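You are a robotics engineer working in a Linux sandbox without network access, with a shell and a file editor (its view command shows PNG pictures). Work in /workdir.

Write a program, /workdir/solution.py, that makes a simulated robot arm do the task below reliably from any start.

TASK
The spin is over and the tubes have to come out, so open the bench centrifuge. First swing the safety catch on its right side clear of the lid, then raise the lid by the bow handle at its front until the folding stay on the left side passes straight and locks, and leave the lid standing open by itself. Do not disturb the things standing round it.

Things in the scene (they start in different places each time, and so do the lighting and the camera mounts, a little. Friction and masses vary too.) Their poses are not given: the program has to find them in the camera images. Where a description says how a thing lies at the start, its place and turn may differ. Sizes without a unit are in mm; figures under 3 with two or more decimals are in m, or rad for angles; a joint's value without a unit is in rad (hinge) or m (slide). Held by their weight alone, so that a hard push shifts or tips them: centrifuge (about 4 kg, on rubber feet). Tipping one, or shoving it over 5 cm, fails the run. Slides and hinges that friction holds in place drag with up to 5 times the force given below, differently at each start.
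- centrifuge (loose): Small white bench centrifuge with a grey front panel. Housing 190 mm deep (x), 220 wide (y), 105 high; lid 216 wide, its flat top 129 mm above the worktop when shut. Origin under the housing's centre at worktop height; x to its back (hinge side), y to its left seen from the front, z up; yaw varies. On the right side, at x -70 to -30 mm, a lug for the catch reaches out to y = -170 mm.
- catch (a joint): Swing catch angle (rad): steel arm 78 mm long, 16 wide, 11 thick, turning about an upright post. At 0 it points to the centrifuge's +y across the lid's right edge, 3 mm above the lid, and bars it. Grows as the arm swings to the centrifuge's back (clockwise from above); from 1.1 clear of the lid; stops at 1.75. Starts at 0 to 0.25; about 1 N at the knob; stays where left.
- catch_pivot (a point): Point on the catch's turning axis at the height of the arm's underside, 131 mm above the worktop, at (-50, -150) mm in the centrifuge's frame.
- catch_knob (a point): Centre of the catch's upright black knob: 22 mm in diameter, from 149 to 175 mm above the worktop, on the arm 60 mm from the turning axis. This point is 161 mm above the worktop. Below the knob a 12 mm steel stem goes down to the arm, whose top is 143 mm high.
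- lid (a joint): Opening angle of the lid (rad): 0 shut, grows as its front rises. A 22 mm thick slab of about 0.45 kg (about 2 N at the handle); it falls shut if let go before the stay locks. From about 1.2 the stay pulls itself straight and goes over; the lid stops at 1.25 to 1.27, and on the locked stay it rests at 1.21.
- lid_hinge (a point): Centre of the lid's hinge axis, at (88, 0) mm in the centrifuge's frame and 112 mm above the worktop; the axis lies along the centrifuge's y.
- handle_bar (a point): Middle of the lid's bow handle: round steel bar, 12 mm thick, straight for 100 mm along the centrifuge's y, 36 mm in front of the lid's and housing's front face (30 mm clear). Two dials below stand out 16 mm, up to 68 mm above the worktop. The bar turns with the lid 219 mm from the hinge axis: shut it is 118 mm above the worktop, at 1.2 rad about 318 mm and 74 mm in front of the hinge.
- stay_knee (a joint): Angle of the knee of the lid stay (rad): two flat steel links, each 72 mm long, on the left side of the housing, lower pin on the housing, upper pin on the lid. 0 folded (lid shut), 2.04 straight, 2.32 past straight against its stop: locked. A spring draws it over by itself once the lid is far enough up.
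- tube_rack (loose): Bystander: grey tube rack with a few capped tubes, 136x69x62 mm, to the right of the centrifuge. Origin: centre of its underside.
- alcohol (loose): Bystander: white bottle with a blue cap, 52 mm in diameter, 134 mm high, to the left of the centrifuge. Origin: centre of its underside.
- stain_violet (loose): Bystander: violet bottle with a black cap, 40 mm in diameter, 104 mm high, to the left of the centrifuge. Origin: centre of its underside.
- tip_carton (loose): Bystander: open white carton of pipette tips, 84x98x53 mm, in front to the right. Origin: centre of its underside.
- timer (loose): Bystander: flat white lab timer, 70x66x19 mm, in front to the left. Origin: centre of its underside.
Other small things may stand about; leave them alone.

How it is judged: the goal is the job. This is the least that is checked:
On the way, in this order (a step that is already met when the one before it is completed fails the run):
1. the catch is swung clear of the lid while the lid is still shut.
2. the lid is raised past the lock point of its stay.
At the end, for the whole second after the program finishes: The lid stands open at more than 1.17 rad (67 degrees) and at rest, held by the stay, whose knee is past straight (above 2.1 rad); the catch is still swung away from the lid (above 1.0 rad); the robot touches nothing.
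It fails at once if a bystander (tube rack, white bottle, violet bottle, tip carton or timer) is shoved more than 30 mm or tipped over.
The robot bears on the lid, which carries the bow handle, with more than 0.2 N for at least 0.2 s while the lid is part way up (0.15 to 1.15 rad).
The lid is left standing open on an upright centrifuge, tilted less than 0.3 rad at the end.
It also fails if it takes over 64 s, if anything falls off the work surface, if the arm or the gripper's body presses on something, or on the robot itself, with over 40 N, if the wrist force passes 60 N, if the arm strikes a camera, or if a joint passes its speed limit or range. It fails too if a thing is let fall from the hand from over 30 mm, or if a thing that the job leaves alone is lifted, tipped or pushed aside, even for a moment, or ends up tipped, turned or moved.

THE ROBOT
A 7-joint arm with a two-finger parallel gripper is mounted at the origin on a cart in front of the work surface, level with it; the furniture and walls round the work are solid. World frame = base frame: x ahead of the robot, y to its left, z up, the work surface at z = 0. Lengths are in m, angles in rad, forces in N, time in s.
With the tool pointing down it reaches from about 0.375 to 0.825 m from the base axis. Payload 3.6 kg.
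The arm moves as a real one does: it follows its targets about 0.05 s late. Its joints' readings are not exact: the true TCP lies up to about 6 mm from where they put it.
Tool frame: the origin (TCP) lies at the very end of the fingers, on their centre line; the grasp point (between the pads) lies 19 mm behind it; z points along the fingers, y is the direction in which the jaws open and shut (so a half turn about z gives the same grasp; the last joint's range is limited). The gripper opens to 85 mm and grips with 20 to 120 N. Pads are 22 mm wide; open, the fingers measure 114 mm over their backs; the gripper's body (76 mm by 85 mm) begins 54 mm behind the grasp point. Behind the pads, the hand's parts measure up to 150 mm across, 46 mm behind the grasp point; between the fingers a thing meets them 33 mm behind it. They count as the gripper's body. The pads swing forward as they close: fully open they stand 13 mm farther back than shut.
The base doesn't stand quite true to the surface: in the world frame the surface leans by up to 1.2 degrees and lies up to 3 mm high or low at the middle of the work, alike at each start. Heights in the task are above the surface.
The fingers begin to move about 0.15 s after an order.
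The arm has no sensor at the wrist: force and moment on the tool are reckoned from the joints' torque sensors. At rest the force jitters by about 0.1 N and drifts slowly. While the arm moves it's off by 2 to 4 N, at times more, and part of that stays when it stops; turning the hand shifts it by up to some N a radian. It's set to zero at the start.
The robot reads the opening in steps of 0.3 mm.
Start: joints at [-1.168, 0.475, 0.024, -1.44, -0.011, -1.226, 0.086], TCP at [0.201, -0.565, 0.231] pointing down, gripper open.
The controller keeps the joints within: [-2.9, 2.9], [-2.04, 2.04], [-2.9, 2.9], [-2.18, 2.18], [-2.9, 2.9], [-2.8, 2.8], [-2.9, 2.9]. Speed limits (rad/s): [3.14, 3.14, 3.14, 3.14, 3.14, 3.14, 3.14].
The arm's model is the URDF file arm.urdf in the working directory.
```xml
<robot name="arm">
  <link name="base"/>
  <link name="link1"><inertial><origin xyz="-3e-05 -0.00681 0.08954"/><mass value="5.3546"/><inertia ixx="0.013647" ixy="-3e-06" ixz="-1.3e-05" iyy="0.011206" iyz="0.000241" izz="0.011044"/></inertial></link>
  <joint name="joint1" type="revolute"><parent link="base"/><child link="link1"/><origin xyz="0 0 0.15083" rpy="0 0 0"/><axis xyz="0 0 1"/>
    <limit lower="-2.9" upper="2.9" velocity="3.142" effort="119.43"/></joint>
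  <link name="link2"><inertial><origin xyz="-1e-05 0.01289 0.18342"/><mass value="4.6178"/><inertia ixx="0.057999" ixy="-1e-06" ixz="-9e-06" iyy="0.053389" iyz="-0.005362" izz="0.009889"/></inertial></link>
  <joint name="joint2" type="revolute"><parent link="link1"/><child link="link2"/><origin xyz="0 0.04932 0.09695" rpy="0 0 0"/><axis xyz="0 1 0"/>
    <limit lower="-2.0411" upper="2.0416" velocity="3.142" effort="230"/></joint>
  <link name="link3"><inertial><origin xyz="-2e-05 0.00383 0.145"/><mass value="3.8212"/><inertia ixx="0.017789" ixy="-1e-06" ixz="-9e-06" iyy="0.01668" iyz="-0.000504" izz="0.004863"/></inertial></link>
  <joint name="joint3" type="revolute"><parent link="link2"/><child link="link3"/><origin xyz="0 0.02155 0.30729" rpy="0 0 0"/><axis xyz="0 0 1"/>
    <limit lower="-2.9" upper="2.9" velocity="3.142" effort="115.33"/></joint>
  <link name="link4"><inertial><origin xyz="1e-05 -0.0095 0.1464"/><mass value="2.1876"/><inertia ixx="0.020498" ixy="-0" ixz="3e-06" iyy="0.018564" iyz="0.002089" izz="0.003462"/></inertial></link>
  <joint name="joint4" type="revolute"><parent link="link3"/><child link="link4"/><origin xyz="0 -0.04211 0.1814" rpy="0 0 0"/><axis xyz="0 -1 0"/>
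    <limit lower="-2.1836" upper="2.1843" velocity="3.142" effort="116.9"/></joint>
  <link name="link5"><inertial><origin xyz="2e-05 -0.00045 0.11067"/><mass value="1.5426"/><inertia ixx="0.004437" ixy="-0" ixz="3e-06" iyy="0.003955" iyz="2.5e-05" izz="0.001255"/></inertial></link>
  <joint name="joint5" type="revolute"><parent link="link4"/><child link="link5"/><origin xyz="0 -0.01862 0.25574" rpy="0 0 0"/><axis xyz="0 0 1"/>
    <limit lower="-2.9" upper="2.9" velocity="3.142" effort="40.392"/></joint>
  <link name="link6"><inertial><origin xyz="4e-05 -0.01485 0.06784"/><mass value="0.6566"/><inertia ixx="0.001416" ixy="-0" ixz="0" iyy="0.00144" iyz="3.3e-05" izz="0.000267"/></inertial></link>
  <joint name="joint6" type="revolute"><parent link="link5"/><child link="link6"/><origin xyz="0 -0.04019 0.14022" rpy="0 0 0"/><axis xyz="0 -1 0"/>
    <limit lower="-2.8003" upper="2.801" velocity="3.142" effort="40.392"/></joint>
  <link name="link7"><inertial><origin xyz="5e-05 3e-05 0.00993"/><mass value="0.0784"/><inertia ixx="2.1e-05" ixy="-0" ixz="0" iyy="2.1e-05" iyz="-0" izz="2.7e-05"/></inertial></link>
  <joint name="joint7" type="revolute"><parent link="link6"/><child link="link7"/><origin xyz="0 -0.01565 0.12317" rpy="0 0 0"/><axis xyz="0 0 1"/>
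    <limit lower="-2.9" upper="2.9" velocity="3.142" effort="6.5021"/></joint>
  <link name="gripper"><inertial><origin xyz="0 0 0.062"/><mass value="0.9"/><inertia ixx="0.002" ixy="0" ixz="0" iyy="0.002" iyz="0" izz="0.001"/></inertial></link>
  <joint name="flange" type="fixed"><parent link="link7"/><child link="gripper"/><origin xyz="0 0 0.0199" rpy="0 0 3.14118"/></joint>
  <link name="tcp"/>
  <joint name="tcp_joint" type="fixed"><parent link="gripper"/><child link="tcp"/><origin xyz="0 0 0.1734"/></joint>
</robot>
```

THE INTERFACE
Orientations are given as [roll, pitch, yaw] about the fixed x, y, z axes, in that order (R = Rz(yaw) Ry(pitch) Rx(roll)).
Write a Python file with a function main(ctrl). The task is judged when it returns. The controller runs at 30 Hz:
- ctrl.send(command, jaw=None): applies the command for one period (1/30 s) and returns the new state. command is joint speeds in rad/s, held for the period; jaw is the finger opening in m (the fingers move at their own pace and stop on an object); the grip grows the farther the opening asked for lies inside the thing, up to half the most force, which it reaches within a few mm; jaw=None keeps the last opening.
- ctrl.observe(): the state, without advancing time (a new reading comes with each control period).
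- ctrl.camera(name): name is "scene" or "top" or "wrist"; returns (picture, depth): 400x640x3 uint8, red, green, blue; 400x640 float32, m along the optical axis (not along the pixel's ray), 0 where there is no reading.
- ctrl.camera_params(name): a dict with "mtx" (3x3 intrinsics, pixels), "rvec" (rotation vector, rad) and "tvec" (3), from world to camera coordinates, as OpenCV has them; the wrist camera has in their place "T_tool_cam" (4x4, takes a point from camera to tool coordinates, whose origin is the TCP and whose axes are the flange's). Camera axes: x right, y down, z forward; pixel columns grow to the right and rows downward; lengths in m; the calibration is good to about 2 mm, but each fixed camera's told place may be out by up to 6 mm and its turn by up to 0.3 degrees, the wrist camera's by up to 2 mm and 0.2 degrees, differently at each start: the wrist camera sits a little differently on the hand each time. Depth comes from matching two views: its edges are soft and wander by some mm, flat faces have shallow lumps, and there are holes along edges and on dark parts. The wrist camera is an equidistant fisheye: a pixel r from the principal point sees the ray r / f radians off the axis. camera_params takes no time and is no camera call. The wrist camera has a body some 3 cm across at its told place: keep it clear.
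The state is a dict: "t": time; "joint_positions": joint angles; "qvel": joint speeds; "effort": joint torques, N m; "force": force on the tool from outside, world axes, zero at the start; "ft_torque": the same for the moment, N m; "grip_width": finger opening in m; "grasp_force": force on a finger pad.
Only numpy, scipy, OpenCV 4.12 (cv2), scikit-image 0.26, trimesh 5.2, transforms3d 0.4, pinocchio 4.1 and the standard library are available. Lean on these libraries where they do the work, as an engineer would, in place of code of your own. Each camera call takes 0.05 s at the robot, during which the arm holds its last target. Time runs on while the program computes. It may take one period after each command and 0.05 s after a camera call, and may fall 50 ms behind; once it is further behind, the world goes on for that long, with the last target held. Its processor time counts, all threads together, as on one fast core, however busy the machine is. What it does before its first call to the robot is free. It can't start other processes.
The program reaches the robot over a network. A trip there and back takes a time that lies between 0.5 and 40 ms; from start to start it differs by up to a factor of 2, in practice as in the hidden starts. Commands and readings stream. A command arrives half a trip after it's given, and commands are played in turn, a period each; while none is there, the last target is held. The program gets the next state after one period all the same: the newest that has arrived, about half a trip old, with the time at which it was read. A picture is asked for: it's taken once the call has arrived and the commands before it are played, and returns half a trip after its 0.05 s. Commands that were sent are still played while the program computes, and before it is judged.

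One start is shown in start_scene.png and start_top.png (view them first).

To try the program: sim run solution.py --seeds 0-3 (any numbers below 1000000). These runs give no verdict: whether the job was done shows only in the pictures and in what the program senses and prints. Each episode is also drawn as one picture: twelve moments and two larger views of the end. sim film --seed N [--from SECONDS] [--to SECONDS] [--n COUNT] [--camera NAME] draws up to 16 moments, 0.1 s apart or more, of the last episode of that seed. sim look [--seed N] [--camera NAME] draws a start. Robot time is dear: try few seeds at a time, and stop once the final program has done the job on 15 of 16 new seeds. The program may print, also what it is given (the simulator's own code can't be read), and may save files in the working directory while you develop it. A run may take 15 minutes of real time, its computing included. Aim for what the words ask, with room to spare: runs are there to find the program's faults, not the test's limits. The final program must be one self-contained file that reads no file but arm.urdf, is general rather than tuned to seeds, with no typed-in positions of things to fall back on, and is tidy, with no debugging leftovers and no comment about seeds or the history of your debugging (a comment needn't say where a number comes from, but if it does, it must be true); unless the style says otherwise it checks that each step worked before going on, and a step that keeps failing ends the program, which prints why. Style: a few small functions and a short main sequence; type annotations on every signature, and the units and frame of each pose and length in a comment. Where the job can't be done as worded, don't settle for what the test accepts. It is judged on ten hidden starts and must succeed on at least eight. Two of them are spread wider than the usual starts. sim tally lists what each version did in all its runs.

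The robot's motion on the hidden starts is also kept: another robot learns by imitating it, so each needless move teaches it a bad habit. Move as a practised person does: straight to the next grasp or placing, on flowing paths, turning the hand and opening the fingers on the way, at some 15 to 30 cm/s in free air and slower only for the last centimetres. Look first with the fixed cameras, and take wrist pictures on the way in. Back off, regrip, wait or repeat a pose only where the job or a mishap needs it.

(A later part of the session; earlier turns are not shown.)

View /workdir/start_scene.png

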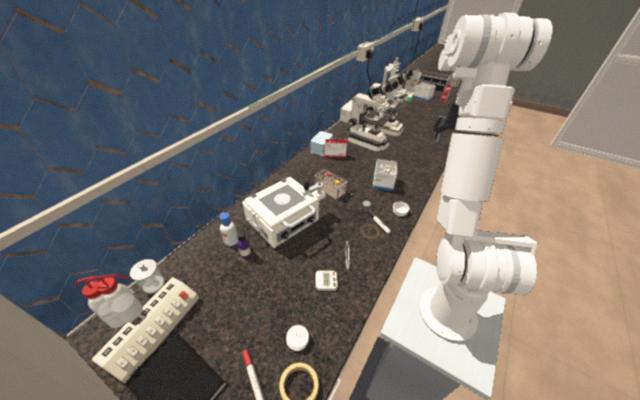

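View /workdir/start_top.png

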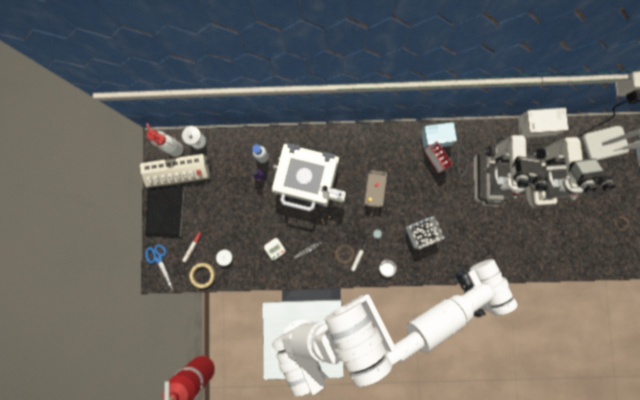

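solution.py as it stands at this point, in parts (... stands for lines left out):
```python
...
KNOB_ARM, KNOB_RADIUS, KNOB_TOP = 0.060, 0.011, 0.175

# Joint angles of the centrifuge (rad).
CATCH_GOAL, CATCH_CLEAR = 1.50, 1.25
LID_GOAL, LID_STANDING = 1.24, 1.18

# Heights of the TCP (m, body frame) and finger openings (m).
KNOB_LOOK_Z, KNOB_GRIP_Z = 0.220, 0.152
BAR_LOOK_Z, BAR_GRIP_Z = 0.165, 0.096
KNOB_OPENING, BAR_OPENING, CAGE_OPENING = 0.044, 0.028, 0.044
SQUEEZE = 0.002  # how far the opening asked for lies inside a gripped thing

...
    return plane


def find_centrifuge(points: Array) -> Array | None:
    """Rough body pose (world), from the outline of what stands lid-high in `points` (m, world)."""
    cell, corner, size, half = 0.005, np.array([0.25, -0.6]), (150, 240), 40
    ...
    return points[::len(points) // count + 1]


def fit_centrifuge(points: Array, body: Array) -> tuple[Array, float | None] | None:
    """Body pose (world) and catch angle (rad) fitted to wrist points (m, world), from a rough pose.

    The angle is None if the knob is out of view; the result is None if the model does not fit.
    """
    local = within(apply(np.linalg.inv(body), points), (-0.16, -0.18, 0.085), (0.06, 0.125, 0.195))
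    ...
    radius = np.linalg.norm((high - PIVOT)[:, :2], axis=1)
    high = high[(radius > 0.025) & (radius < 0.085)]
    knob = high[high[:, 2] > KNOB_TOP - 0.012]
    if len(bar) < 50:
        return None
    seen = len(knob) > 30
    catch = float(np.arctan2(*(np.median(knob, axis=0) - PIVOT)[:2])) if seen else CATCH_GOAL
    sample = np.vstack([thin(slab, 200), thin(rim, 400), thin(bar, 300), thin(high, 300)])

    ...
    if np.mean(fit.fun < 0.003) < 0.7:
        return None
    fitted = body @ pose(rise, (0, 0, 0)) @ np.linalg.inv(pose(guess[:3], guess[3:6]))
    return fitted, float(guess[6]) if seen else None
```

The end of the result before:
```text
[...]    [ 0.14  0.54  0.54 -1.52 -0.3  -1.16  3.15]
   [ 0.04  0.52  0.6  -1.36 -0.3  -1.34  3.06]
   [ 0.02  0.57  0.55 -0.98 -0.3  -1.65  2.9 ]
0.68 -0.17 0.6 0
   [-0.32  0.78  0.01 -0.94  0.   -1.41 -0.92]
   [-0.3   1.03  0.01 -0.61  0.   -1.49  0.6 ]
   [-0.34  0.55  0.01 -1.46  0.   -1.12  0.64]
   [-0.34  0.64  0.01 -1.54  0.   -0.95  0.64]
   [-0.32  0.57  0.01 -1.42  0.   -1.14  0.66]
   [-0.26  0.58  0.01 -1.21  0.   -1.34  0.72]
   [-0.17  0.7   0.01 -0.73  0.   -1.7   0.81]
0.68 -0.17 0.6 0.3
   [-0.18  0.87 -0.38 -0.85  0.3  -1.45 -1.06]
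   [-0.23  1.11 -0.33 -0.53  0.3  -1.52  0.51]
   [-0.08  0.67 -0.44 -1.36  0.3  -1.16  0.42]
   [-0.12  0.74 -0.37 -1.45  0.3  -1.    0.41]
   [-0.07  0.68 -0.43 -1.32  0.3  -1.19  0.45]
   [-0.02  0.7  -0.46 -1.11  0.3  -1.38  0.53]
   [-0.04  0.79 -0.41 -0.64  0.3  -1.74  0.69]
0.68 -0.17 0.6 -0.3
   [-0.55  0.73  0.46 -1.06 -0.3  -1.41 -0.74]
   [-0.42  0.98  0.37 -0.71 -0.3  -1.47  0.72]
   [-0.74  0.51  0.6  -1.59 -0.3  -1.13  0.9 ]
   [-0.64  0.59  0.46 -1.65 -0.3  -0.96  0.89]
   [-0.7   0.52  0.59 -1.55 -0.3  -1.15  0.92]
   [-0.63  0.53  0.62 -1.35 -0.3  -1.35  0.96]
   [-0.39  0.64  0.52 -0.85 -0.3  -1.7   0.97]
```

```bash
cd /workdir; cat >> solution.py <<'E'


def lid_angle(points: Array, body: Array) -> float | None:
    """Lid angle (rad) from the stretch of bar beside the fingers in `points` (m, world), if in view."""
    local = within(apply(np.linalg.inv(body), points), (-0.16, -0.048, 0.10), (0.09, -0.025, 0.35))
    front, up = HINGE[0] - local[:, 0], local[:, 2] - HINGE[2]
    on_bar = abs(np.hypot(front, up) - np.linalg.norm(BAR - HINGE)) < 0.014
    if on_bar.sum() < 30:
        return None
    shut = np.arctan2(BAR[2] - HINGE[2], HINGE[0] - BAR[0])
    return float(np.median(np.arctan2(up, front)[on_bar]) - shut)


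# ---------------------------------------------------------------- motion

def tcp_pose(joints: Array) -> Array:
    """TCP pose (world) at the given joint angles (rad)."""
    pin.framesForwardKinematics(MODEL, DATA, joints)
    return DATA.oMf[TCP].homogeneous.copy()


def solve_joints(hand: Array, seed: Array, swivel: float) -> Array:
    """Joint angles (rad) near `seed` for a TCP pose (world), with joint 5 held at `swivel` (rad)."""
    joints = seed.copy()
    joints[4] = swivel
    for _ in range(3):
        now = tcp_pose(joints)
        error = np.r_[hand[:3, 3] - now[:3, 3], pin.log3(hand[:3, :3] @ now[:3, :3].T)]
        jacobian = pin.computeFrameJacobian(MODEL, DATA, joints, TCP, pin.LOCAL_WORLD_ALIGNED)
        jacobian[:, 4] = 0
        joints += jacobian.T @ np.linalg.solve(jacobian @ jacobian.T + 1e-5 * np.eye(6), error)
    return joints


def choose_swivel(body: Array) -> float:
    """Angle of joint 5 (rad) that swings the elbow out far enough to keep joint 7 off its stop."""
    x, y, _ = apply(body, BAR)
    twist = np.pi / 2 + np.arctan2(y, x) - np.arctan2(body[1, 0], body[0, 0])
    return 0.2 + 1.3 * max(0.0, twist - 2.65)


def progress(duration: float) -> Array:
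    """Progress (0 to 1) at each control period of a move that cruises between two smooth ramps."""
    count = int(np.ceil(duration / DT))
    time = (np.arange(count) + 0.5) * DT
    ramp = np.minimum(np.minimum(time, time[::-1]) / min(RAMP_TIME, duration / 2), 1)
    travelled = np.cumsum(1 - np.cos(np.pi * ramp))
    return travelled / travelled[-1]


class Arm:
    """The robot, with the joint targets and finger opening last asked of it."""

    def __init__(self, ctrl: Any) -> None:
        self.ctrl = ctrl
        self.state = ctrl.observe()
        self.joints = np.array(self.state["joint_positions"])
        self.jaw = float(self.state["grip_width"])
        self.swivel = float(self.joints[4])

    def step(self, hand: Array, swivel: float) -> None:
        """Aim for a TCP pose (world) and an angle of joint 5 (rad) for one control period."""
        joints = solve_joints(hand, self.joints, swivel)
        speeds = (joints - self.joints) / DT
        if np.any(abs(joints) > MODEL.upperPositionLimit - 0.002) or np.any(abs(speeds) > 0.95 * MODEL.velocityLimit):
            raise StepFailed("the centrifuge stands out of the arm's reach")
        self.joints = joints
        self.state = self.ctrl.send(speeds, self.jaw)

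    def follow(self, path: Path, duration: float, jaw: float | None = None, holding: bool = False) -> None:
        """Run along a path in `duration` (s), changing the opening to `jaw` (m) on the way.

        While `holding` something the hand gives way to any force above FREE_FORCE.
        """
        first_jaw, first_swivel = self.jaw, self.joints[4]
        rest_force, give = self.state["force"].copy(), np.zeros(3)
        for share in progress(duration):
            if holding:
                force = self.state["force"] - rest_force
                give += GIVE_RATE * DT * force * (1 - FREE_FORCE / max(np.linalg.norm(force), FREE_FORCE))
                if np.linalg.norm(give) > MOST_GIVE:
                    return
            if jaw is not None:
                self.jaw = first_jaw + share * (jaw - first_jaw)
            self.step(pose(give, (0, 0, 0)) @ path(share), first_swivel + share * (self.swivel - first_swivel))

    def move(self, goal: Array, speed: float, jaw: float | None = None, arch: float = 0.0) -> None:
        """Go to a TCP pose (world) at `speed` (m/s): straight, or arching `arch` (m) over the higher end."""
        start = tcp_pose(self.joints)
        corners = np.linspace(start[:3, 3], goal[:3, 3], 4)
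        if arch:
            corners[1:3] = corners[[0, 3]]
            corners[1:3, 2] = corners[:, 2].max() + arch
        line = BSpline([0, 0, 0, 0.5, 1, 1, 1], corners, 2)(np.linspace(0, 1, 400))
        length = np.r_[0, np.cumsum(np.linalg.norm(np.diff(line, axis=0), axis=1))]
        turn = pin.log3(goal[:3, :3] @ start[:3, :3].T)

        def path(share: float) -> Array:
            hand = pose([np.interp(share * length[-1], length, axis) for axis in line.T], share * turn)
            hand[:3, :3] = hand[:3, :3] @ start[:3, :3]
            return hand

        self.follow(path, max(length[-1] / speed, np.linalg.norm(turn) / TURN_SPEED) + RAMP_TIME, jaw)

    def set_jaw(self, opening: float) -> None:
        """Move the fingers to `opening` (m), or on to what lies between them, and let them settle."""
        self.jaw, widths = opening, []
        while len(widths) < 30 and (len(widths) < 9 or np.ptp(widths[-3:]) > 0.0004):
            self.state = self.ctrl.send(np.zeros(7), opening)
            widths.append(self.state["grip_width"])

    def holds(self, thickness: float) -> bool:
        """Whether the fingers press on something of about this thickness (m)."""
        return self.state["grasp_force"] > 2.0 and abs(self.state["grip_width"] - thickness) < 0.004

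    def look(self) -> Array:
        """Points (m, world) seen by the wrist camera."""
        params = self.ctrl.camera_params("wrist")
        depth = self.ctrl.camera("wrist")[1]
        return cloud(depth, params["mtx"], tcp_pose(self.joints) @ params["T_tool_cam"], True)


# ---------------------------------------------------------------- steps

def locate(ctrl: Any) -> Array:
    """Rough body pose (world) from the fixed cameras."""
    for name in ("top", "scene", "top"):
        body = find_centrifuge(fixed_cloud(ctrl, name))
        if body is not None:
            return body
    raise StepFailed("the fixed cameras do not show the centrifuge")


def inspect(arm: Arm, body: Array) -> tuple[Array, float]:
    """Body pose (world) and catch angle (rad) from a wrist picture of the shut centrifuge."""
    for _ in range(TRIES):
        found = fit_centrifuge(arm.look(), body)
        if found is not None:
            return found
    raise StepFailed("the wrist camera does not show the shut centrifuge and its catch")


def over_handle(arm: Arm, body: Array) -> tuple[Array, float]:
    """Go to the viewpoint over the handle; returns the body pose (world) and catch angle (rad) seen."""
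    arm.move(hand_pose(body, BAR_VIEW, np.pi / 2), FREE_SPEED, BAR_OPENING, arch=0.035)
    return inspect(arm, body)


def swing_knob(arm: Arm, body: Array, catch: float) -> None:
    """From above it, grip the knob at angle `catch` (rad), turn it to CATCH_GOAL and let go."""
    def path(share: float) -> Array:
        angle = catch + share * (CATCH_GOAL - catch)
        return hand_pose(body, knob_at(angle, KNOB_GRIP_Z), angle)

    arm.move(path(0), NEAR_SPEED)
    arm.set_jaw(2 * KNOB_RADIUS - SQUEEZE)
    if arm.holds(2 * KNOB_RADIUS):
        arm.follow(path, abs(CATCH_GOAL - catch) / TURN_SPEED + RAMP_TIME, holding=True)
    arm.set_jaw(KNOB_OPENING)


def open_catch(arm: Arm, body: Array) -> Array:
    """Swing the catch clear and end over the handle; returns the body pose (world) seen from there."""
    catch = CATCH_USUAL
    for _ in range(TRIES):
        arm.move(hand_pose(body, knob_at(catch, KNOB_LOOK_Z), catch), FREE_SPEED, KNOB_OPENING, arch=0.02)
        body, catch = inspect(arm, body)
        swing_knob(arm, body, catch)
        body, catch = over_handle(arm, body)
        if catch > CATCH_CLEAR:
            return body
    raise StepFailed(f"the catch will not swing clear: it stands at {catch:.2f} rad")


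def at_bar(body: Array, lid: float) -> Array:
    """TCP pose (world) that holds the bar at a lid angle (rad)."""
    return hand_pose(body, bar_at(lid) - [0, 0, BAR_GRIP_DEPTH], np.pi / 2)


def swing_lid(arm: Arm, body: Array, start: float, end: float) -> None:
    """Carry the gripped bar from one lid angle to another (rad); it turns between the pads."""
    duration = abs(end - start) * np.linalg.norm(BAR - HINGE) / LID_SPEED + RAMP_TIME
    arm.follow(lambda share: at_bar(body, start + share * (end - start)), duration, holding=True)


def lid_stands(arm: Arm, body: Array) -> bool:
    """Whether the wrist camera sees the lid as high as the locked stay holds it."""
    for _ in range(TRIES):
        angle = lid_angle(arm.look(), body)
        if angle is not None:
            return angle > LID_STANDING
    return False


def open_lid(arm: Arm, body: Array) -> None:
    """From over the handle, raise the lid until its stay locks, and leave it."""
    arm.move(at_bar(body, 0), NEAR_SPEED)
    arm.set_jaw(2 * BAR_RADIUS - SQUEEZE)
    if not arm.holds(2 * BAR_RADIUS):
        raise StepFailed("no grip")
    swing_lid(arm, body, 0, LID_GOAL)
    arm.set_jaw(CAGE_OPENING)
    if not lid_stands(arm, body):
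        raise StepFailed("no lock")
    arm.move(pose([0, 0, 0.06], (0, 0, 0)) @ tcp_pose(arm.joints), NEAR_SPEED)
    if not lid_stands(arm, body):
        raise StepFailed("no lock 2")


def main(ctrl: Any) -> None:
    try:
        body = locate(ctrl)
        arm = Arm(ctrl)
        arm.swivel = choose_swivel(body)
        body = open_catch(arm, body)
        open_lid(arm, body)
        print("Done: the catch is clear and the lid stands open on its stay.")
    except StepFailed as failure:
        print(f"Stopped: {failure}.")
E
python - <<'E'
s=open('solution.py').read()
s=s.replace("CATCH_GOAL, CATCH_CLEAR = 1.50, 1.25","CATCH_USUAL, CATCH_GOAL, CATCH_CLEAR = 0.125, 1.50, 1.25")
s=s.replace("BAR_LOOK_Z, BAR_GRIP_Z = 0.165, 0.096\n","BAR_VIEW = BAR + [0.0, -0.025, 0.062]\nBAR_GRIP_DEPTH = 0.022\n")
s=s.replace("TRIES = 3\n","FREE_FORCE, GIVE_RATE, MOST_GIVE = 7.0, 0.001, 0.015\nTRIES = 3\n")
s=s.replace("tuple[Array, float | None] | None","tuple[Array, float] | None")
s=s.replace("The angle is None if the knob is out of view; the result is None if the model does not fit.","None if the bar or the knob is out of view or the model does not fit.")
s=s.replace("""    if len(bar) < 50:
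        return None
    seen = len(knob) > 30
""","""    if len(bar) < 50 or len(knob) < 20:
        return None
""").replace(" if seen else CATCH_GOAL","").replace(" if seen else None","")
open('solution.py','w').write(s)
E
cat > dev/wrap.txt <<'E'

import pickle,time
_main=main
class _P:
    def __init__(s,c):s.c=c;s.log=[];s.pics=[];s.ev=[]
    def send(s,v,j=None):
        st=s.c.send(v,j);s.log.append((_A[0].joints.copy(),j,st));return st
    def observe(s):return s.c.observe()
    def camera(s,n):
        r=s.c.camera(n);s.pics.append((n,r,s.c.camera_params(n),_A[0].joints.copy() if _A else None,s.c.observe()));return r
    def camera_params(s,n):return s.c.camera_params(n)
_A=[];_i=Arm.__init__
def _init(s,c):_i(s,c);_A.append(s)
Arm.__init__=_init
def _spy(name,show):
    f=globals()[name]
    def g(*a):
        r=f(*a);_p.ev.append((name,len(_p.log),r));print(name,round(_p.observe()['t'],2),None if r is None else show(r,a));return r
    globals()[name]=g
_b=lambda B:np.r_[B[:3,3]*1e3,np.degrees(pin.log3(B[:3,:3]))].round(1).tolist()
_spy('find_centrifuge',lambda r,a:_b(r));_spy('fit_centrifuge',lambda r,a:(_b(np.linalg.inv(a[1])@r[0]),round(r[1],3)));_spy('lid_angle',lambda r,a:round(r,3))
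def main(ctrl):
    global _p
    _p=_P(ctrl)
    _main(_p)
    fin={n:(ctrl.camera(n),ctrl.camera_params(n)) for n in('scene','top')}
    k=time.time_ns();print('log',k)
    pickle.dump(dict(log=_p.log,pics=_p.pics,ev=_p.ev,fin=fin),open(f'/workdir/data/r{k}.pkl','wb'))
E
cat > dev/l.py <<'E'
import sys,glob,pickle;sys.path[:0]=['dev','.']
from solution import *
np.set_printoptions(linewidth=200,suppress=True,precision=1)
d=pickle.load(open(sorted(glob.glob('data/r*.pkl'))[int(sys.argv[1])],'rb'))
B=[e[2][0] for e in d['ev'] if e[0]=='fit_centrifuge' and e[2]][0];R=B[:3,:3];Bi=np.linalg.inv(B)
for q,j,s in d['log'][75::int(sys.argv[2])]:
    c=(Bi@tcp_pose(q))[:3,3]*1e3;m=(Bi@tcp_pose(s['joint_positions']))[:3,3]*1e3
    print(f"{s['t']:.2f}",c,m-c,'F',s['force']@R,f"jaw {j*1e3:.1f} {s['grip_width']*1e3:.1f} g {s['grasp_force']:.1f}")
E
cat solution.py dev/wrap.txt > dev/t.py; sim run dev/t.py --seeds 0; python dev/l.py -1 3
```

```text
seed 0: ran (14.52 s, 0.11 s of it while the program computed)
  peaks (forces smoothed over 0.04 s; joint_speed as a share of its limit): {'wrist_N': 17.79, 'joint_speed': 0.42}
  printed:
    find_centrifuge 0.12 [552.5, 22.5, 3.2, 0.1, -0.8, -12.0]
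    fit_centrifuge 2.85 ([-7.4, 2.9, -8.4, 0.0, 0.5, 1.5], 0.197)
    fit_centrifuge 7.58 ([4.0, 1.6, 1.6, -0.1, -0.7, -0.1], 1.537)
    lid_angle 11.97 1.222
    lid_angle 13.03 1.218
    Done: the catch is clear and the lid stands open on its stay.
    log 1799214373008866148
seed 0 drawn, picture: /workdir/pics/film_16_0.png
1 run
2.66 [-39.7 -92.4 228.2] [ 0.8 -3.1  5. ] F [-4.8 -1.4 -1.1] jaw 44.0 44.8 g 0.0
2.92 [-39.7 -92.4 228. ] [ 0.5 -4.1  1.8] F [-5.1 -1.9 -1. ] jaw 44.0 44.1 g 0.0
3.02 [-39.6 -92.3 226.1] [ 0.1 -5.1  3. ] F [-5.  -1.8 -1. ] jaw 44.0 44.1 g 0.0
3.12 [-39.5 -92.3 220.6] [ 0.  -6.2  6. ] F [-3.9 -1.5 -1.2] jaw 44.0 44.1 g 0.0
3.22 [-39.4 -92.1 211.3] [-0.1 -6.8  9. ] F [-4.8 -2.2  0.3] jaw 44.0 44.1 g 0.0
3.32 [-39.1 -91.9 199.8] [-0.4 -6.  10.6] F [-6.3 -1.8  0. ] jaw 44.0 44.1 g 0.0
3.42 [-38.9 -91.7 188.1] [-0.5 -5.3 10.5] F [-6.3 -2.  -1.1] jaw 44.0 44.1 g 0.0
3.52 [-38.7 -91.5 176.4] [-0.6 -4.8 10.4] F [-6.9 -0.9 -0.3] jaw 44.0 44.1 g 0.0
3.62 [-38.5 -91.4 165.4] [-0.6 -4.5  9.7] F [-5.6 -3.2 -2.2] jaw 44.0 44.1 g 0.0
3.72 [-38.4 -91.2 157.3] [-0.6 -4.3  7.1] F [-5.3 -1.7 -2.1] jaw 44.0 44.1 g 0.0
3.82 [-38.3 -91.2 153.1] [-0.6 -4.2  3.6] F [-4.4 -2.6 -0.7] jaw 44.0 44.1 g 0.0
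3.92 [-38.3 -91.2 152. ] [-0.5 -4.2  1.1] F [-5.7 -1.9 -0.8] jaw 44.0 44.1 g 0.0
4.02 [-38.3 -91.2 152. ] [-0.3 -4.1  0.4] F [-6.6 -1.7 -0.2] jaw 20.0 44.1 g 0.0
4.12 [-38.3 -91.2 152. ] [-0.3 -4.1  0.4] F [-6.2 -1.8 -0.1] jaw 20.0 44.1 g 0.0
4.22 [-38.3 -91.2 152. ] [-0.3 -4.1  0.4] F [-6.  -1.4 -0. ] jaw 20.0 34.4 g 0.0
4.32 [-38.3 -91.2 152. ] [ 0.  -1.9  0.5] F [-4.2 -2.5  3.9] jaw 20.0 21.0 g 28.2
4.42 [-38.3 -91.2 152. ] [-0.3 -1.8  0.5] F [-6.9 -1.8  4. ] jaw 20.0 20.7 g 36.1
4.52 [-37.5 -91.2 152.1] [-0.9 -1.8  0.4] F [-5.9 -3.8  5. ] jaw 20.0 20.7 g 36.0
4.62 [-34.3 -91.9 152.1] [-3.6 -1.2  0.4] F [-4.6 -3.   5.4] jaw 20.0 20.7 g 36.1
4.72 [-28.5 -93.8 152.1] [-6.1  0.1  0.4] F [-3.  -2.2  5.9] jaw 20.0 20.7 g 36.0
4.82 [-20.9 -97.3 152.1] [-7.4  1.9  0.4] F [-2.1 -1.9  5. ] jaw 20.0 20.7 g 36.0
4.92 [ -13.4 -102.   152.2] [-7.1  3.4  0.4] F [-0.3  0.5  5.3] jaw 20.0 20.7 g 36.0
5.02 [  -6.6 -107.7  152.4] [-6.3  4.6  0.3] F [-0.5  0.9  4.3] jaw 20.0 20.7 g 36.0
5.12 [  -0.6 -114.3  152.6] [-5.4  5.6  0.2] F [1.1 0.7 3.9] jaw 20.0 20.7 g 35.9
5.22 [   4.3 -121.6  152.7] [-4.4  6.4  0.2] F [3.4 1.  4.5] jaw 20.0 20.7 g 35.8
5.32 [   8.3 -129.4  152.8] [-3.4  6.8  0.1] F [ 5.4  2.  -0.4] jaw 20.0 20.7 g 35.7
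5.42 [  10.9 -136.5  152.9] [-2.3  6.   0.1] F [ 5.  -0.2  1.9] jaw 20.0 20.7 g 35.7
5.52 [  12.4 -141.3  153. ] [-1.5  3.3  0. ] F [6.6 0.1 1.2] jaw 20.0 20.7 g 35.7
5.62 [  13.4 -143.2  153.1] [-1.3  0.  -0.1] F [4.2 1.4 1.9] jaw 20.0 20.7 g 35.7
5.72 [  14.  -143.2  153.1] [-1.6 -2.  -0.2] F [5.6 0.4 0.4] jaw 20.0 20.7 g 35.7
5.82 [  14.  -143.2  153.1] [-1.6 -2.2 -0.2] F [4.  0.3 0.3] jaw 44.0 20.7 g 35.6
5.92 [  14.  -143.2  153.1] [-1.6 -2.2 -0.1] F [ 3.7 -0.1 -2. ] jaw 44.0 21.3 g 18.5
6.02 [  14.  -143.2  153.1] [-2.3 -2.6 -0.3] F [ 2.3  0.3 -1.2] jaw 44.0 35.4 g 0.0
6.12 [  14.  -143.2  153.1] [-1.9 -3.5 -0. ] F [ 2.2  0.6 -2. ] jaw 44.0 43.8 g 0.0
6.22 [  14.  -143.2  153.2] [-1.6 -4.7  0.1] F [ 3.1 -0.  -1.6] jaw 44.0 44.1 g 0.0
6.32 [  13.9 -143.2  155.7] [-1.5 -5.8 -2.2] F [ 2.7  0.7 -1.8] jaw 43.8 44.1 g 0.0
6.42 [  13.2 -142.5  165.6] [ -1.   -7.7 -10.6] F [ 2.3  0.2 -2. ] jaw 43.2 44.1 g 0.0
6.52 [   8.1 -138.3  183.5] [  2.9 -11.5 -18.7] F [ 2.6 -0.6 -2.2] jaw 41.8 43.8 g 0.0
6.62 [  -6.4 -126.4  201.2] [ 11.9 -18.1 -17.6] F [ 2.2 -0.3 -0.6] jaw 40.1 42.9 g 0.0
6.72 [ -26.4 -110.   210.8] [ 20.  -21.5  -7.8] F [ 2.4 -0.4 -0.3] jaw 38.2 41.6 g 0.0
6.82 [-47.7 -92.7 214.4] [ 21.1 -21.2  -2. ] F [ 2.  -0.8 -1. ] jaw 36.3 39.8 g 0.0
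6.92 [-69.1 -75.2 214.6] [ 20.7 -20.5   0.9] F [ 1.8 -0.3  0.4] jaw 34.4 37.9 g 0.0
7.02 [-90.6 -57.7 212.6] [ 20.8 -19.9   2.9] F [ 2.6 -1.2 -1.7] jaw 32.5 36.0 g 0.0
7.12 [-111.1  -41.   207. ] [ 20.2 -18.6   6.3] F [2.3 0.5 0.2] jaw 30.7 34.1 g 0.0
7.22 [-125.8  -29.1  196.1] [ 14.2 -12.   11. ] F [ 2.5  0.2 -0.4] jaw 29.2 32.2 g 0.0
7.32 [-130.6  -25.3  184.8] [ 4.4 -4.4 11.3] F [ 2.  -1.8 -0.6] jaw 28.3 30.4 g 0.0
7.42 [-131.   -25.   180.3] [ 0.7 -1.4  6.2] F [ 2.2 -1.1 -1.3] jaw 28.0 29.1 g 0.0
7.61 [-131.  -25.  180.] [ 1.  -3.7  1.9] F [ 3.8  0.6 -0.9] jaw 28.0 28.2 g 0.0
7.71 [-131.   -24.7  179. ] [ 1.3 -6.5  2.4] F [ 4.  -0.9 -1.2] jaw 28.0 27.9 g 0.0
7.81 [-130.8  -23.4  175. ] [ 1.  -6.8  4.8] F [ 3.9  0.5 -1. ] jaw 28.0 27.9 g 0.0
7.91 [-130.6  -20.9  167.2] [ 0.7 -7.2  7.8] F [ 4.   0.2 -0.2] jaw 28.0 27.9 g 0.0
8.01 [-130.2  -17.5  156.7] [ 0.4 -7.4  9.8] F [ 2.2 -0.5  0.4] jaw 28.0 27.9 g 0.0
8.11 [-129.8  -13.9  145.5] [ 0.2 -7.1 10.1] F [ 3.1  0.4 -0.4] jaw 28.0 27.9 g 0.0
8.21 [-129.4  -10.3  134.3] [ 0.1 -7.  10. ] F [ 1.7 -1.4  0.9] jaw 28.0 27.9 g 0.0
8.31 [-129.1   -6.7  123. ] [ 0.1 -7.  10. ] F [ 0.9 -0.9  1.2] jaw 28.0 27.9 g 0.0
8.41 [-128.7   -3.2  112.1] [ 0.2 -6.9  9.7] F [ 1.2 -0.5 -0.2] jaw 28.0 27.9 g 0.0
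8.51 [-128.4   -0.3  103.2] [ 0.2 -6.2  7.8] F [ 3.3  0.9 -0.8] jaw 28.0 27.9 g 0.0
8.61 [-128.2    1.4   97.9] [ 0.3 -5.2  4.6] F [ 2.4 -1.1 -1.4] jaw 28.0 27.9 g 0.0
8.71 [-128.1    1.9   96.1] [ 0.4 -4.3  1.6] F [ 2.  -0.7 -0.6] jaw 28.0 27.9 g 0.0
8.81 [-128.1    2.    96. ] [ 0.5 -3.8  0.4] F [ 2.5 -0.5 -0.6] jaw 10.0 27.9 g 0.0
8.91 [-128.1    2.    96. ] [ 0.6 -3.7  0.4] F [ 2.3 -0.5 -0.5] jaw 10.0 27.9 g 0.0
9.01 [-128.1    2.    96. ] [ 0.6 -3.7  0.4] F [ 2.2 -0.5 -0.4] jaw 10.0 23.2 g 0.0
9.11 [-128.1    2.    96. ] [ 1.6 -3.6  0.4] F [ 2.  -1.   1.8] jaw 10.0 11.0 g 32.4
9.21 [-128.1    2.    96. ] [ 1.6 -3.6  0.4] F [ 1.8 -1.1  2.3] jaw 10.0 10.6 g 35.6
9.31 [-128.1    2.    97.4] [ 1.5 -3.6 -1. ] F [ 2.2 -1.2  2.2] jaw 10.0 10.6 g 35.6
9.41 [-127.9    2.   103.1] [ 1.2 -3.7 -6.3] F [10.   1.6 -3.9] jaw 10.0 10.6 g 35.3
9.51 [-126.8    2.1  113.8] [  0.2  -3.9 -11.7] F [12.3  2.  -6.3] jaw 10.0 10.6 g 35.3
9.61 [-124.4    2.3  128.2] [ -1.4  -3.9 -15.3] F [10.3  1.  -6.1] jaw 10.0 10.6 g 35.2
9.71 [-120.9    2.4  143.4] [ -3.   -3.9 -16.2] F [ 9.8  0.6 -7.2] jaw 10.0 10.6 g 35.5
9.81 [-116.4    2.5  158.3] [ -4.4  -4.  -16.1] F [ 9.7  0.9 -5.4] jaw 10.0 10.6 g 35.7
9.91 [-110.8    2.6  172.9] [ -6.1  -4.  -16.1] F [ 6.6  0.8 -4.4] jaw 10.0 10.6 g 35.4
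10.01 [-104.3    2.7  187.2] [ -7.7  -3.9 -16.2] F [ 3.  -0.2 -7. ] jaw 10.0 10.6 g 35.2
10.11 [-96.8   2.7 201. ] [ -9.4  -3.9 -16. ] F [ 2.4  1.7 -3.6] jaw 10.0 10.6 g 35.0
10.21 [-88.3   2.8 214.2] [-11.1  -3.8 -15.6] F [ 2.7 -0.9 -7.1] jaw 10.0 10.6 g 34.8
10.31 [-78.9   2.8 226.8] [-12.2  -3.7 -14.1] F [ 3.8 -0.7 -5.8] jaw 10.0 10.6 g 34.6
10.41 [-68.6   2.8 238.8] [-13.2  -3.6 -12.8] F [ 1.7  0.6 -3.9] jaw 10.0 10.6 g 34.6
10.51 [-57.5   2.8 250.1] [-14.7  -3.6 -11.9] F [-2.1  0.3 -2.6] jaw 10.0 10.6 g 34.4
10.61 [-45.6   2.8 260.5] [-16.   -3.5 -10.9] F [-2.7 -1.6  0.4] jaw 10.0 10.6 g 34.4
10.71 [-33.    2.8 270. ] [-17.3  -3.4  -9.8] F [-8.  -2.8  6.1] jaw 10.0 10.6 g 34.7
10.81 [-20.2   2.8 278.9] [-17.8  -3.3  -8.7] F [-10.5  -3.1  10.8] jaw 10.0 10.6 g 34.9
10.91 [ -7.1   2.7 287. ] [-17.8  -3.2  -7.5] F [-8.9 -2.4 10.3] jaw 10.0 10.6 g 34.7
11.01 [  5.9   2.6 293.7] [-17.   -3.1  -5.7] F [-8.3 -2.7 12.8] jaw 10.0 10.6 g 34.7
11.11 [ 15.6   2.5 298.2] [-13.3  -3.1  -3.6] F [-7.3 -2.1 10.5] jaw 10.0 10.6 g 34.5
11.21 [ 20.7   2.5 300.4] [-8.6 -3.2 -1.9] F [-2.2 -0.7  4.7] jaw 10.0 10.6 g 34.5
11.31 [ 21.9   2.5 300.9] [-5.2 -3.2 -0.6] F [-5.1 -0.7  6.9] jaw 10.0 10.6 g 34.6
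11.41 [ 21.9   2.5 300.9] [-4.3 -3.2 -0.3] F [-5.  -1.3  5.7] jaw 44.0 10.6 g 34.5
11.51 [ 21.9   2.5 300.9] [-4.3 -3.1 -0.3] F [-4.8 -1.6  5.2] jaw 44.0 10.6 g 34.4
11.61 [ 21.9   2.5 300.9] [-3.7 -3.1 -0.8] F [ 0.3 -0.7 -1.9] jaw 44.0 20.3 g 0.0
11.71 [ 21.9   2.5 300.9] [-2.4 -3.5 -0.6] F [ 1.6 -0.5 -1.4] jaw 44.0 35.4 g 0.0
11.81 [ 21.9   2.5 300.9] [-1.2 -4.6 -0.2] F [ 2.2 -0.4 -1.7] jaw 44.0 43.8 g 0.0
12.00 [ 21.9   2.5 300.9] [-0.1 -5.9  0.3] F [ 3.4 -0.3 -1.8] jaw 44.0 44.1 g 0.0
12.10 [ 21.9   2.5 302. ] [ 0.2 -6.  -0.6] F [ 3.3 -0.7 -2.1] jaw 44.0 44.1 g 0.0
12.20 [ 21.9   2.5 306.1] [ 0.9 -5.7 -3.7] F [ 3.3 -0.2 -2.4] jaw 44.0 44.1 g 0.0
12.30 [ 22.    2.5 314.2] [ 0.7 -5.1 -8.1] F [ 1.5  0.4 -2.2] jaw 44.0 44.1 g 0.0
12.40 [ 22.    2.6 325.1] [  0.8  -5.  -11.7] F [ 1.1 -0.6 -1.9] jaw 44.0 44.1 g 0.0
12.50 [ 22.1   2.6 336.7] [  0.7  -4.8 -11.7] F [ 4.8  0.2 -0.6] jaw 44.0 44.1 g 0.0
12.60 [ 22.1   2.6 347.6] [  0.6  -4.7 -10. ] F [ 3.2  0.4 -0.8] jaw 44.0 44.1 g 0.0
12.70 [ 22.1   2.7 355.7] [ 0.5 -4.6 -6.7] F [ 2.6  0.  -0.8] jaw 44.0 44.1 g 0.0
12.80 [ 22.2   2.7 359.8] [ 0.4 -4.5 -2.9] F [ 3.8  1.3 -1. ] jaw 44.0 44.1 g 0.0
12.90 [ 22.2   2.7 360.9] [ 0.3 -4.4 -0.2] F [ 3.1 -0.6 -0.3] jaw 44.0 44.1 g 0.0
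```

View /workdir/pics/film_16_0.png

```bash
cd /workdir; cat > dev/p.py <<'E'
import sys,glob,pickle;sys.path[:0]=['dev','.']
from solution import *
np.set_printoptions(linewidth=200,suppress=True,precision=1)
d=pickle.load(open(sorted(glob.glob('data/r*.pkl'))[int(sys.argv[1])],'rb'))
W=[p[1][0][...,::-1] for p in d['pics'] if p[0]=='wrist'][:4]
W+=[cv2.resize(d['fin']['scene'][0][0][130:280,170:410,::-1],(640,400),interpolation=cv2.INTER_CUBIC),cv2.resize(d['fin']['top'][0][0][110:260,200:440,::-1],(640,400),interpolation=cv2.INTER_CUBIC)]
cv2.imwrite('pics/a.png',np.vstack([np.hstack(W[i:i+2]) for i in(0,2,4)]))
if len(sys.argv)>2:
  for q,j,s in d['log'][75::5]: print(f"{s['t']:.2f}",(s['joint_positions']-q)*1e3,s['effort'])
E
python dev/p.py -1 1
```

View /workdir/pics/a.png

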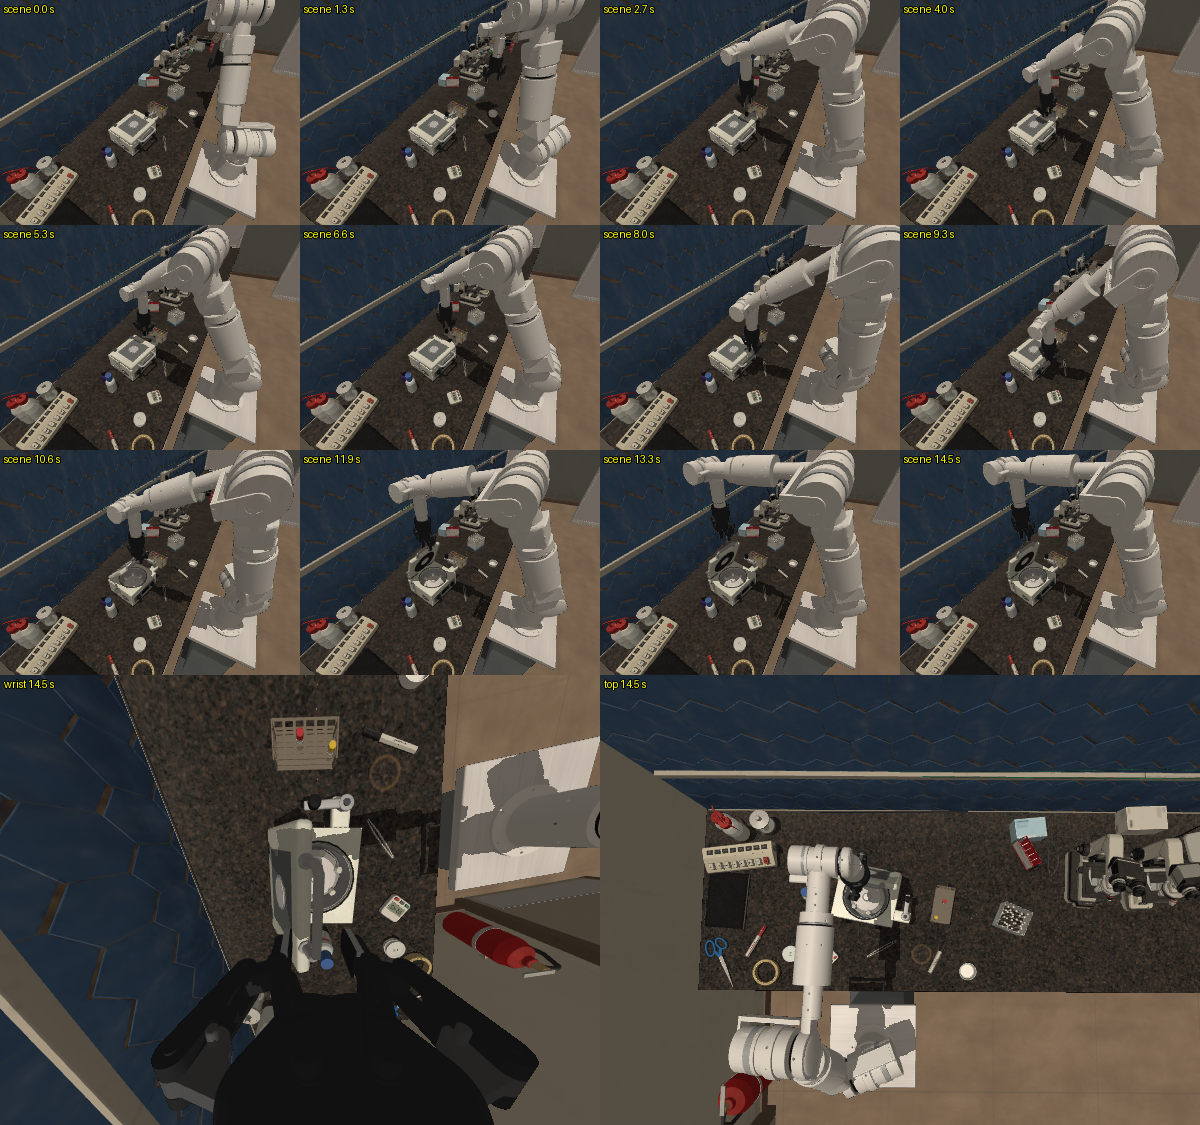

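```text
2.66 [-0.7 -5.7 -4.5  5.2 -4.  -5.9  3. ] [  0.1 -23.   -1.6  11.1   0.5   2.3   0. ]
2.98 [-3.7 -1.6 -4.7  2.9 -3.4 -4.  -1.1] [ -2.1 -20.   -0.8  11.2   0.5   2.4   0.1]
3.15 [ -1.2  -5.  -12.1   9.8  -3.5 -15.4  -4.8] [ -1.6 -19.3   0.1  10.8   0.9   2.1   0.3]
3.32 [  4.2  -8.1 -17.8  14.4  -3.5 -24.3  -6.8] [ -2.4 -19.6  -0.4  11.1   0.7   2.7   0.4]
3.48 [  6.5  -8.7 -18.   13.4  -3.2 -24.6  -6.8] [ -2.7 -20.6  -0.9  11.3   0.3   2.9   0.4]
3.65 [  5.8  -8.2 -15.9  10.8  -3.2 -21.3  -6. ] [ -1.9 -22.9  -0.7  11.3   0.5   2.5   0.3]
3.82 [-0.  -3.1 -7.8  3.9 -3.2 -9.6 -2.9] [ -1.  -24.1  -0.3  10.6   0.7   2.1   0.3]
3.98 [-3.8  0.1 -2.9  0.1 -3.2 -1.9 -0.8] [ -1.8 -23.5  -0.6  11.1   0.4   2.6   0.4]
4.15 [-3.9  0.1 -2.8  0.1 -3.2 -1.7 -0.7] [ -1.7 -24.2  -0.8  11.    0.3   2.6   0.4]
4.32 [-0.5 -0.1 -2.4  0.4 -1.9 -0.8 -4.2] [ -1.7 -25.3  -2.1  11.6  -0.4   2.1   0.4]
4.48 [  0.1  -0.6  -2.5  -0.7  -2.7  -0.2 -10. ] [ -1.8 -24.7  -2.4  11.7  -0.3   2.    0.4]
4.65 [  8.9  -6.7  -6.4 -11.7  -3.9   5.1 -64.4] [ -2.1 -19.5   0.5  17.8  -0.1   0.5   0.6]
4.82 [  17.5  -11.2   -8.8  -19.5   -3.4    8.7 -119.6] [ -2.7 -20.1  -0.3  16.1  -0.4  -0.1   0.6]
4.98 [  19.9  -10.4   -7.7  -18.3   -2.6    9.1 -125.4] [ -2.7 -21.5  -0.7  14.9  -0.4  -0.7   0.5]
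5.15 [  20.5   -8.4   -6.2  -15.3   -2.5    8.8 -123.4] [ -3.3 -22.7  -1.7  14.3  -0.6  -1.1   0.5]
5.32 [  20.4   -6.2   -5.1  -11.7   -2.4    7.9 -121.3] [ -4.2 -25.3  -3.4  13.3  -1.2  -2.4   0.5]
5.48 [ 14.2  -3.3  -4.   -7.1  -2.4   6.  -85.2] [ -2.8 -25.4  -2.5  12.6  -0.9  -2.7   0.3]
5.65 [  3.4  -1.8  -3.3  -4.9  -2.3   3.9 -20.5] [ -2.3 -25.   -2.1  13.5  -0.7  -2.2   0.1]
5.82 [ 0.2 -0.5 -2.9 -2.7 -2.4  0.1 -2.5] [ -2.6 -25.8  -2.1  14.2  -1.   -2.1   0.1]
5.98 [-0.2  0.1 -2.9 -2.2 -2.4 -3.  -2.1] [ -2.6 -26.4  -2.   16.   -1.4  -1.5   0.2]
6.15 [-3.1  0.2 -2.9 -1.1 -2.4 -3.  -1.4] [ -3.  -26.7  -2.5  16.1  -1.9  -1.3   0.2]
6.32 [-8.4  2.5 -0.3 -3.3 -3.   2.3 -1.9] [ -1.7 -29.6  -3.5  16.3  -1.8  -1.4   0.2]
6.48 [-28.5  22.1  15.7 -11.4  -3.3  26.3  -9.3] [  5.2 -54.9  -7.4  17.6  -1.5  -1.5   0.2]
6.65 [-64.9  38.6  29.1  22.5  -3.4  13.9 -29.8] [  7.9 -51.6  -6.1   6.2  -1.6  -1.5   0.1]
6.82 [-77.   31.9  29.   45.1  -3.7  -9.5 -38.2] [  4.3 -42.   -6.3   6.8  -1.2  -0.4   0.1]
6.98 [-82.6  26.1  28.8  46.3  -3.7 -19.3 -44.4] [  4.2 -39.4  -6.4   7.6  -1.3   0.4   0.1]
7.15 [-71.   17.   16.1  47.1  -3.7 -30.1 -45.3] [  4.2 -33.4  -4.5   6.1  -0.7   0.1   0.1]
7.32 [  2.8  -0.9 -19.1  28.9  -3.6 -37.1 -12.1] [  0.6 -28.8   0.4   7.6  -0.7   0.2   0.1]
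7.48 [ 3.  -2.4 -6.   5.6 -3.7 -9.2  0.6] [ -1.4 -15.9  -0.6   6.7  -0.6  -0.4   0.1]
7.74 [-6.7 -2.7 -7.8  3.9 -3.7 -7.7 -0.6] [ -3.  -13.9  -1.2   5.5  -1.   -0.4   0. ]
7.91 [  3.1  -7.2 -20.2  10.6  -3.7 -21.3  -5.3] [ -2.6 -13.1  -0.2   4.6  -0.6  -0.5   0.2]
8.07 [  8.6 -10.4 -26.3  13.2  -3.7 -28.8  -7.4] [ -2.6 -14.6  -0.6   5.   -0.5  -0.3   0.2]
8.24 [  8.1 -11.3 -25.2  12.   -3.7 -29.   -7.7] [ -1.6 -15.7   0.5   5.9  -0.1   0.4   0.1]
8.41 [  6.6 -12.3 -23.3  10.6  -3.7 -28.2  -7.6] [ -2.2 -16.7  -0.4   5.3  -0.4   0.4   0.1]
8.57 [  1.5  -7.4 -14.    5.6  -3.7 -17.3  -4.8] [ -1.9 -19.3  -0.8   4.9  -0.2   0.2   0.1]
8.74 [-3.4 -0.7 -4.2  0.8 -3.7 -4.1 -1.3] [ -1.8 -19.8  -0.7   4.6  -0.    0.1   0.1]
8.91 [-4.   0.1 -2.7  0.1 -3.7 -1.7 -0.7] [ -1.5 -20.   -0.6   4.3   0.1   0.1   0.1]
9.07 [-4.   0.1 -2.8  0.1 -3.7 -1.7 -0.6] [ -1.2 -20.4  -0.5   4.5   0.3   0.1   0.1]
9.24 [-4.4  0.3 -2.4 -0.1 -3.8  1.7 -0.6] [ -1.1 -20.6  -0.8   4.7   0.4  -1.    0.1]
9.41 [-14.5   8.9  10.   -8.2  -3.8  18.6  -0.5] [  4.3 -41.3  -6.    9.5   0.6  -3.8   0.1]
9.57 [-24.9  17.   24.5 -21.4  -3.4  38.2   1. ] [  3.9 -40.9  -6.7  10.7   0.4  -3.5  -0.1]
9.74 [-23.2  14.4  25.6 -29.4  -3.1  41.5   2.5] [  3.3 -38.9  -6.7  12.3   0.3  -3.2  -0.1]
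9.91 [-16.   10.1  20.5 -34.5  -2.7  39.3   3.7] [  3.3 -37.9  -6.2  14.4   0.3  -2.5  -0.2]
10.07 [ -7.1   6.4  14.  -39.   -2.6  35.8   4.7] [  2.3 -38.5  -7.2  17.6  -0.3  -1.5  -0.1]
10.24 [  2.2   1.8   6.3 -42.1  -2.7  30.3   5.4] [ -2.4 -29.7  -6.4  18.6  -0.1  -1.5  -0.1]
10.41 [ 10.   -5.8  -0.6 -44.7  -2.6  26.8   5.8] [ -2.7 -18.8  -6.7  19.9  -0.3  -0.9  -0.1]
10.57 [ 19.8  -9.9  -9.5 -47.2  -2.7  22.5   5.8] [ -2.6 -18.3  -0.8  21.1  -0.1   0.4  -0.2]
10.74 [ 25.  -13.7 -14.6 -48.4  -2.8  16.9   5.4] [ -3.2 -16.1  -0.4  21.3  -0.4   2.3  -0.1]
10.91 [ 26.7 -16.7 -17.1 -48.1  -2.9  14.4   4.6] [ -2.9 -15.5   0.2  20.   -0.4   2.3  -0.1]
11.07 [ 22.  -16.  -15.7 -38.9  -2.9   9.2   3.3] [ -2.  -17.4   0.3  19.   -0.2   1.7  -0.2]
11.24 [  7.4  -6.5  -7.5 -15.5  -2.7  -2.    1.2] [ -1.3 -23.1  -0.8  18.2  -0.    1.1  -0.2]
11.41 [ 1.4 -1.9 -3.7 -5.1 -2.8 -7.8  0.4] [ -2.1 -22.4  -1.   19.5  -0.2   1.3  -0.2]
11.57 [ 1.3 -1.5 -3.5 -5.2 -2.7 -6.7  0.2] [ -2.5 -25.7  -1.8  19.8  -0.3   0.6  -0.1]
11.74 [-1.5 -0.4 -3.  -3.  -2.7 -4.2 -0.3] [ -1.6 -25.5  -1.5  19.2  -0.3   0.3  -0.2]
12.00 [-6.1 -0.1 -2.9 -0.8 -2.7 -2.6 -0.5] [ -1.8 -25.7  -1.8  18.7  -0.8  -0.2  -0.1]
12.17 [-7.2  1.1 -1.  -5.7 -2.7  5.4 -0.9] [  0.6 -28.5  -3.3  19.7  -1.1  -1.5  -0.1]
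12.33 [ -8.4   5.5   3.6 -16.5  -2.7  18.   -1.9] [  2.8 -44.4  -7.4  19.6  -1.5  -1.2   0.1]
12.50 [ -6.4   6.6   2.6 -21.   -2.7  22.5  -2.1] [  3.2 -46.8  -7.   18.4  -1.6  -2.1   0.2]
12.67 [ -4.2   3.1   0.1 -16.8  -3.   17.2  -1.8] [  3.3 -46.   -6.7  19.2  -1.6  -1.4   0.2]
12.83 [-3.6  0.6 -2.1 -5.  -3.2  4.1 -1.1] [  2.6 -45.   -6.6  17.9  -1.6  -1.8   0.2]
```

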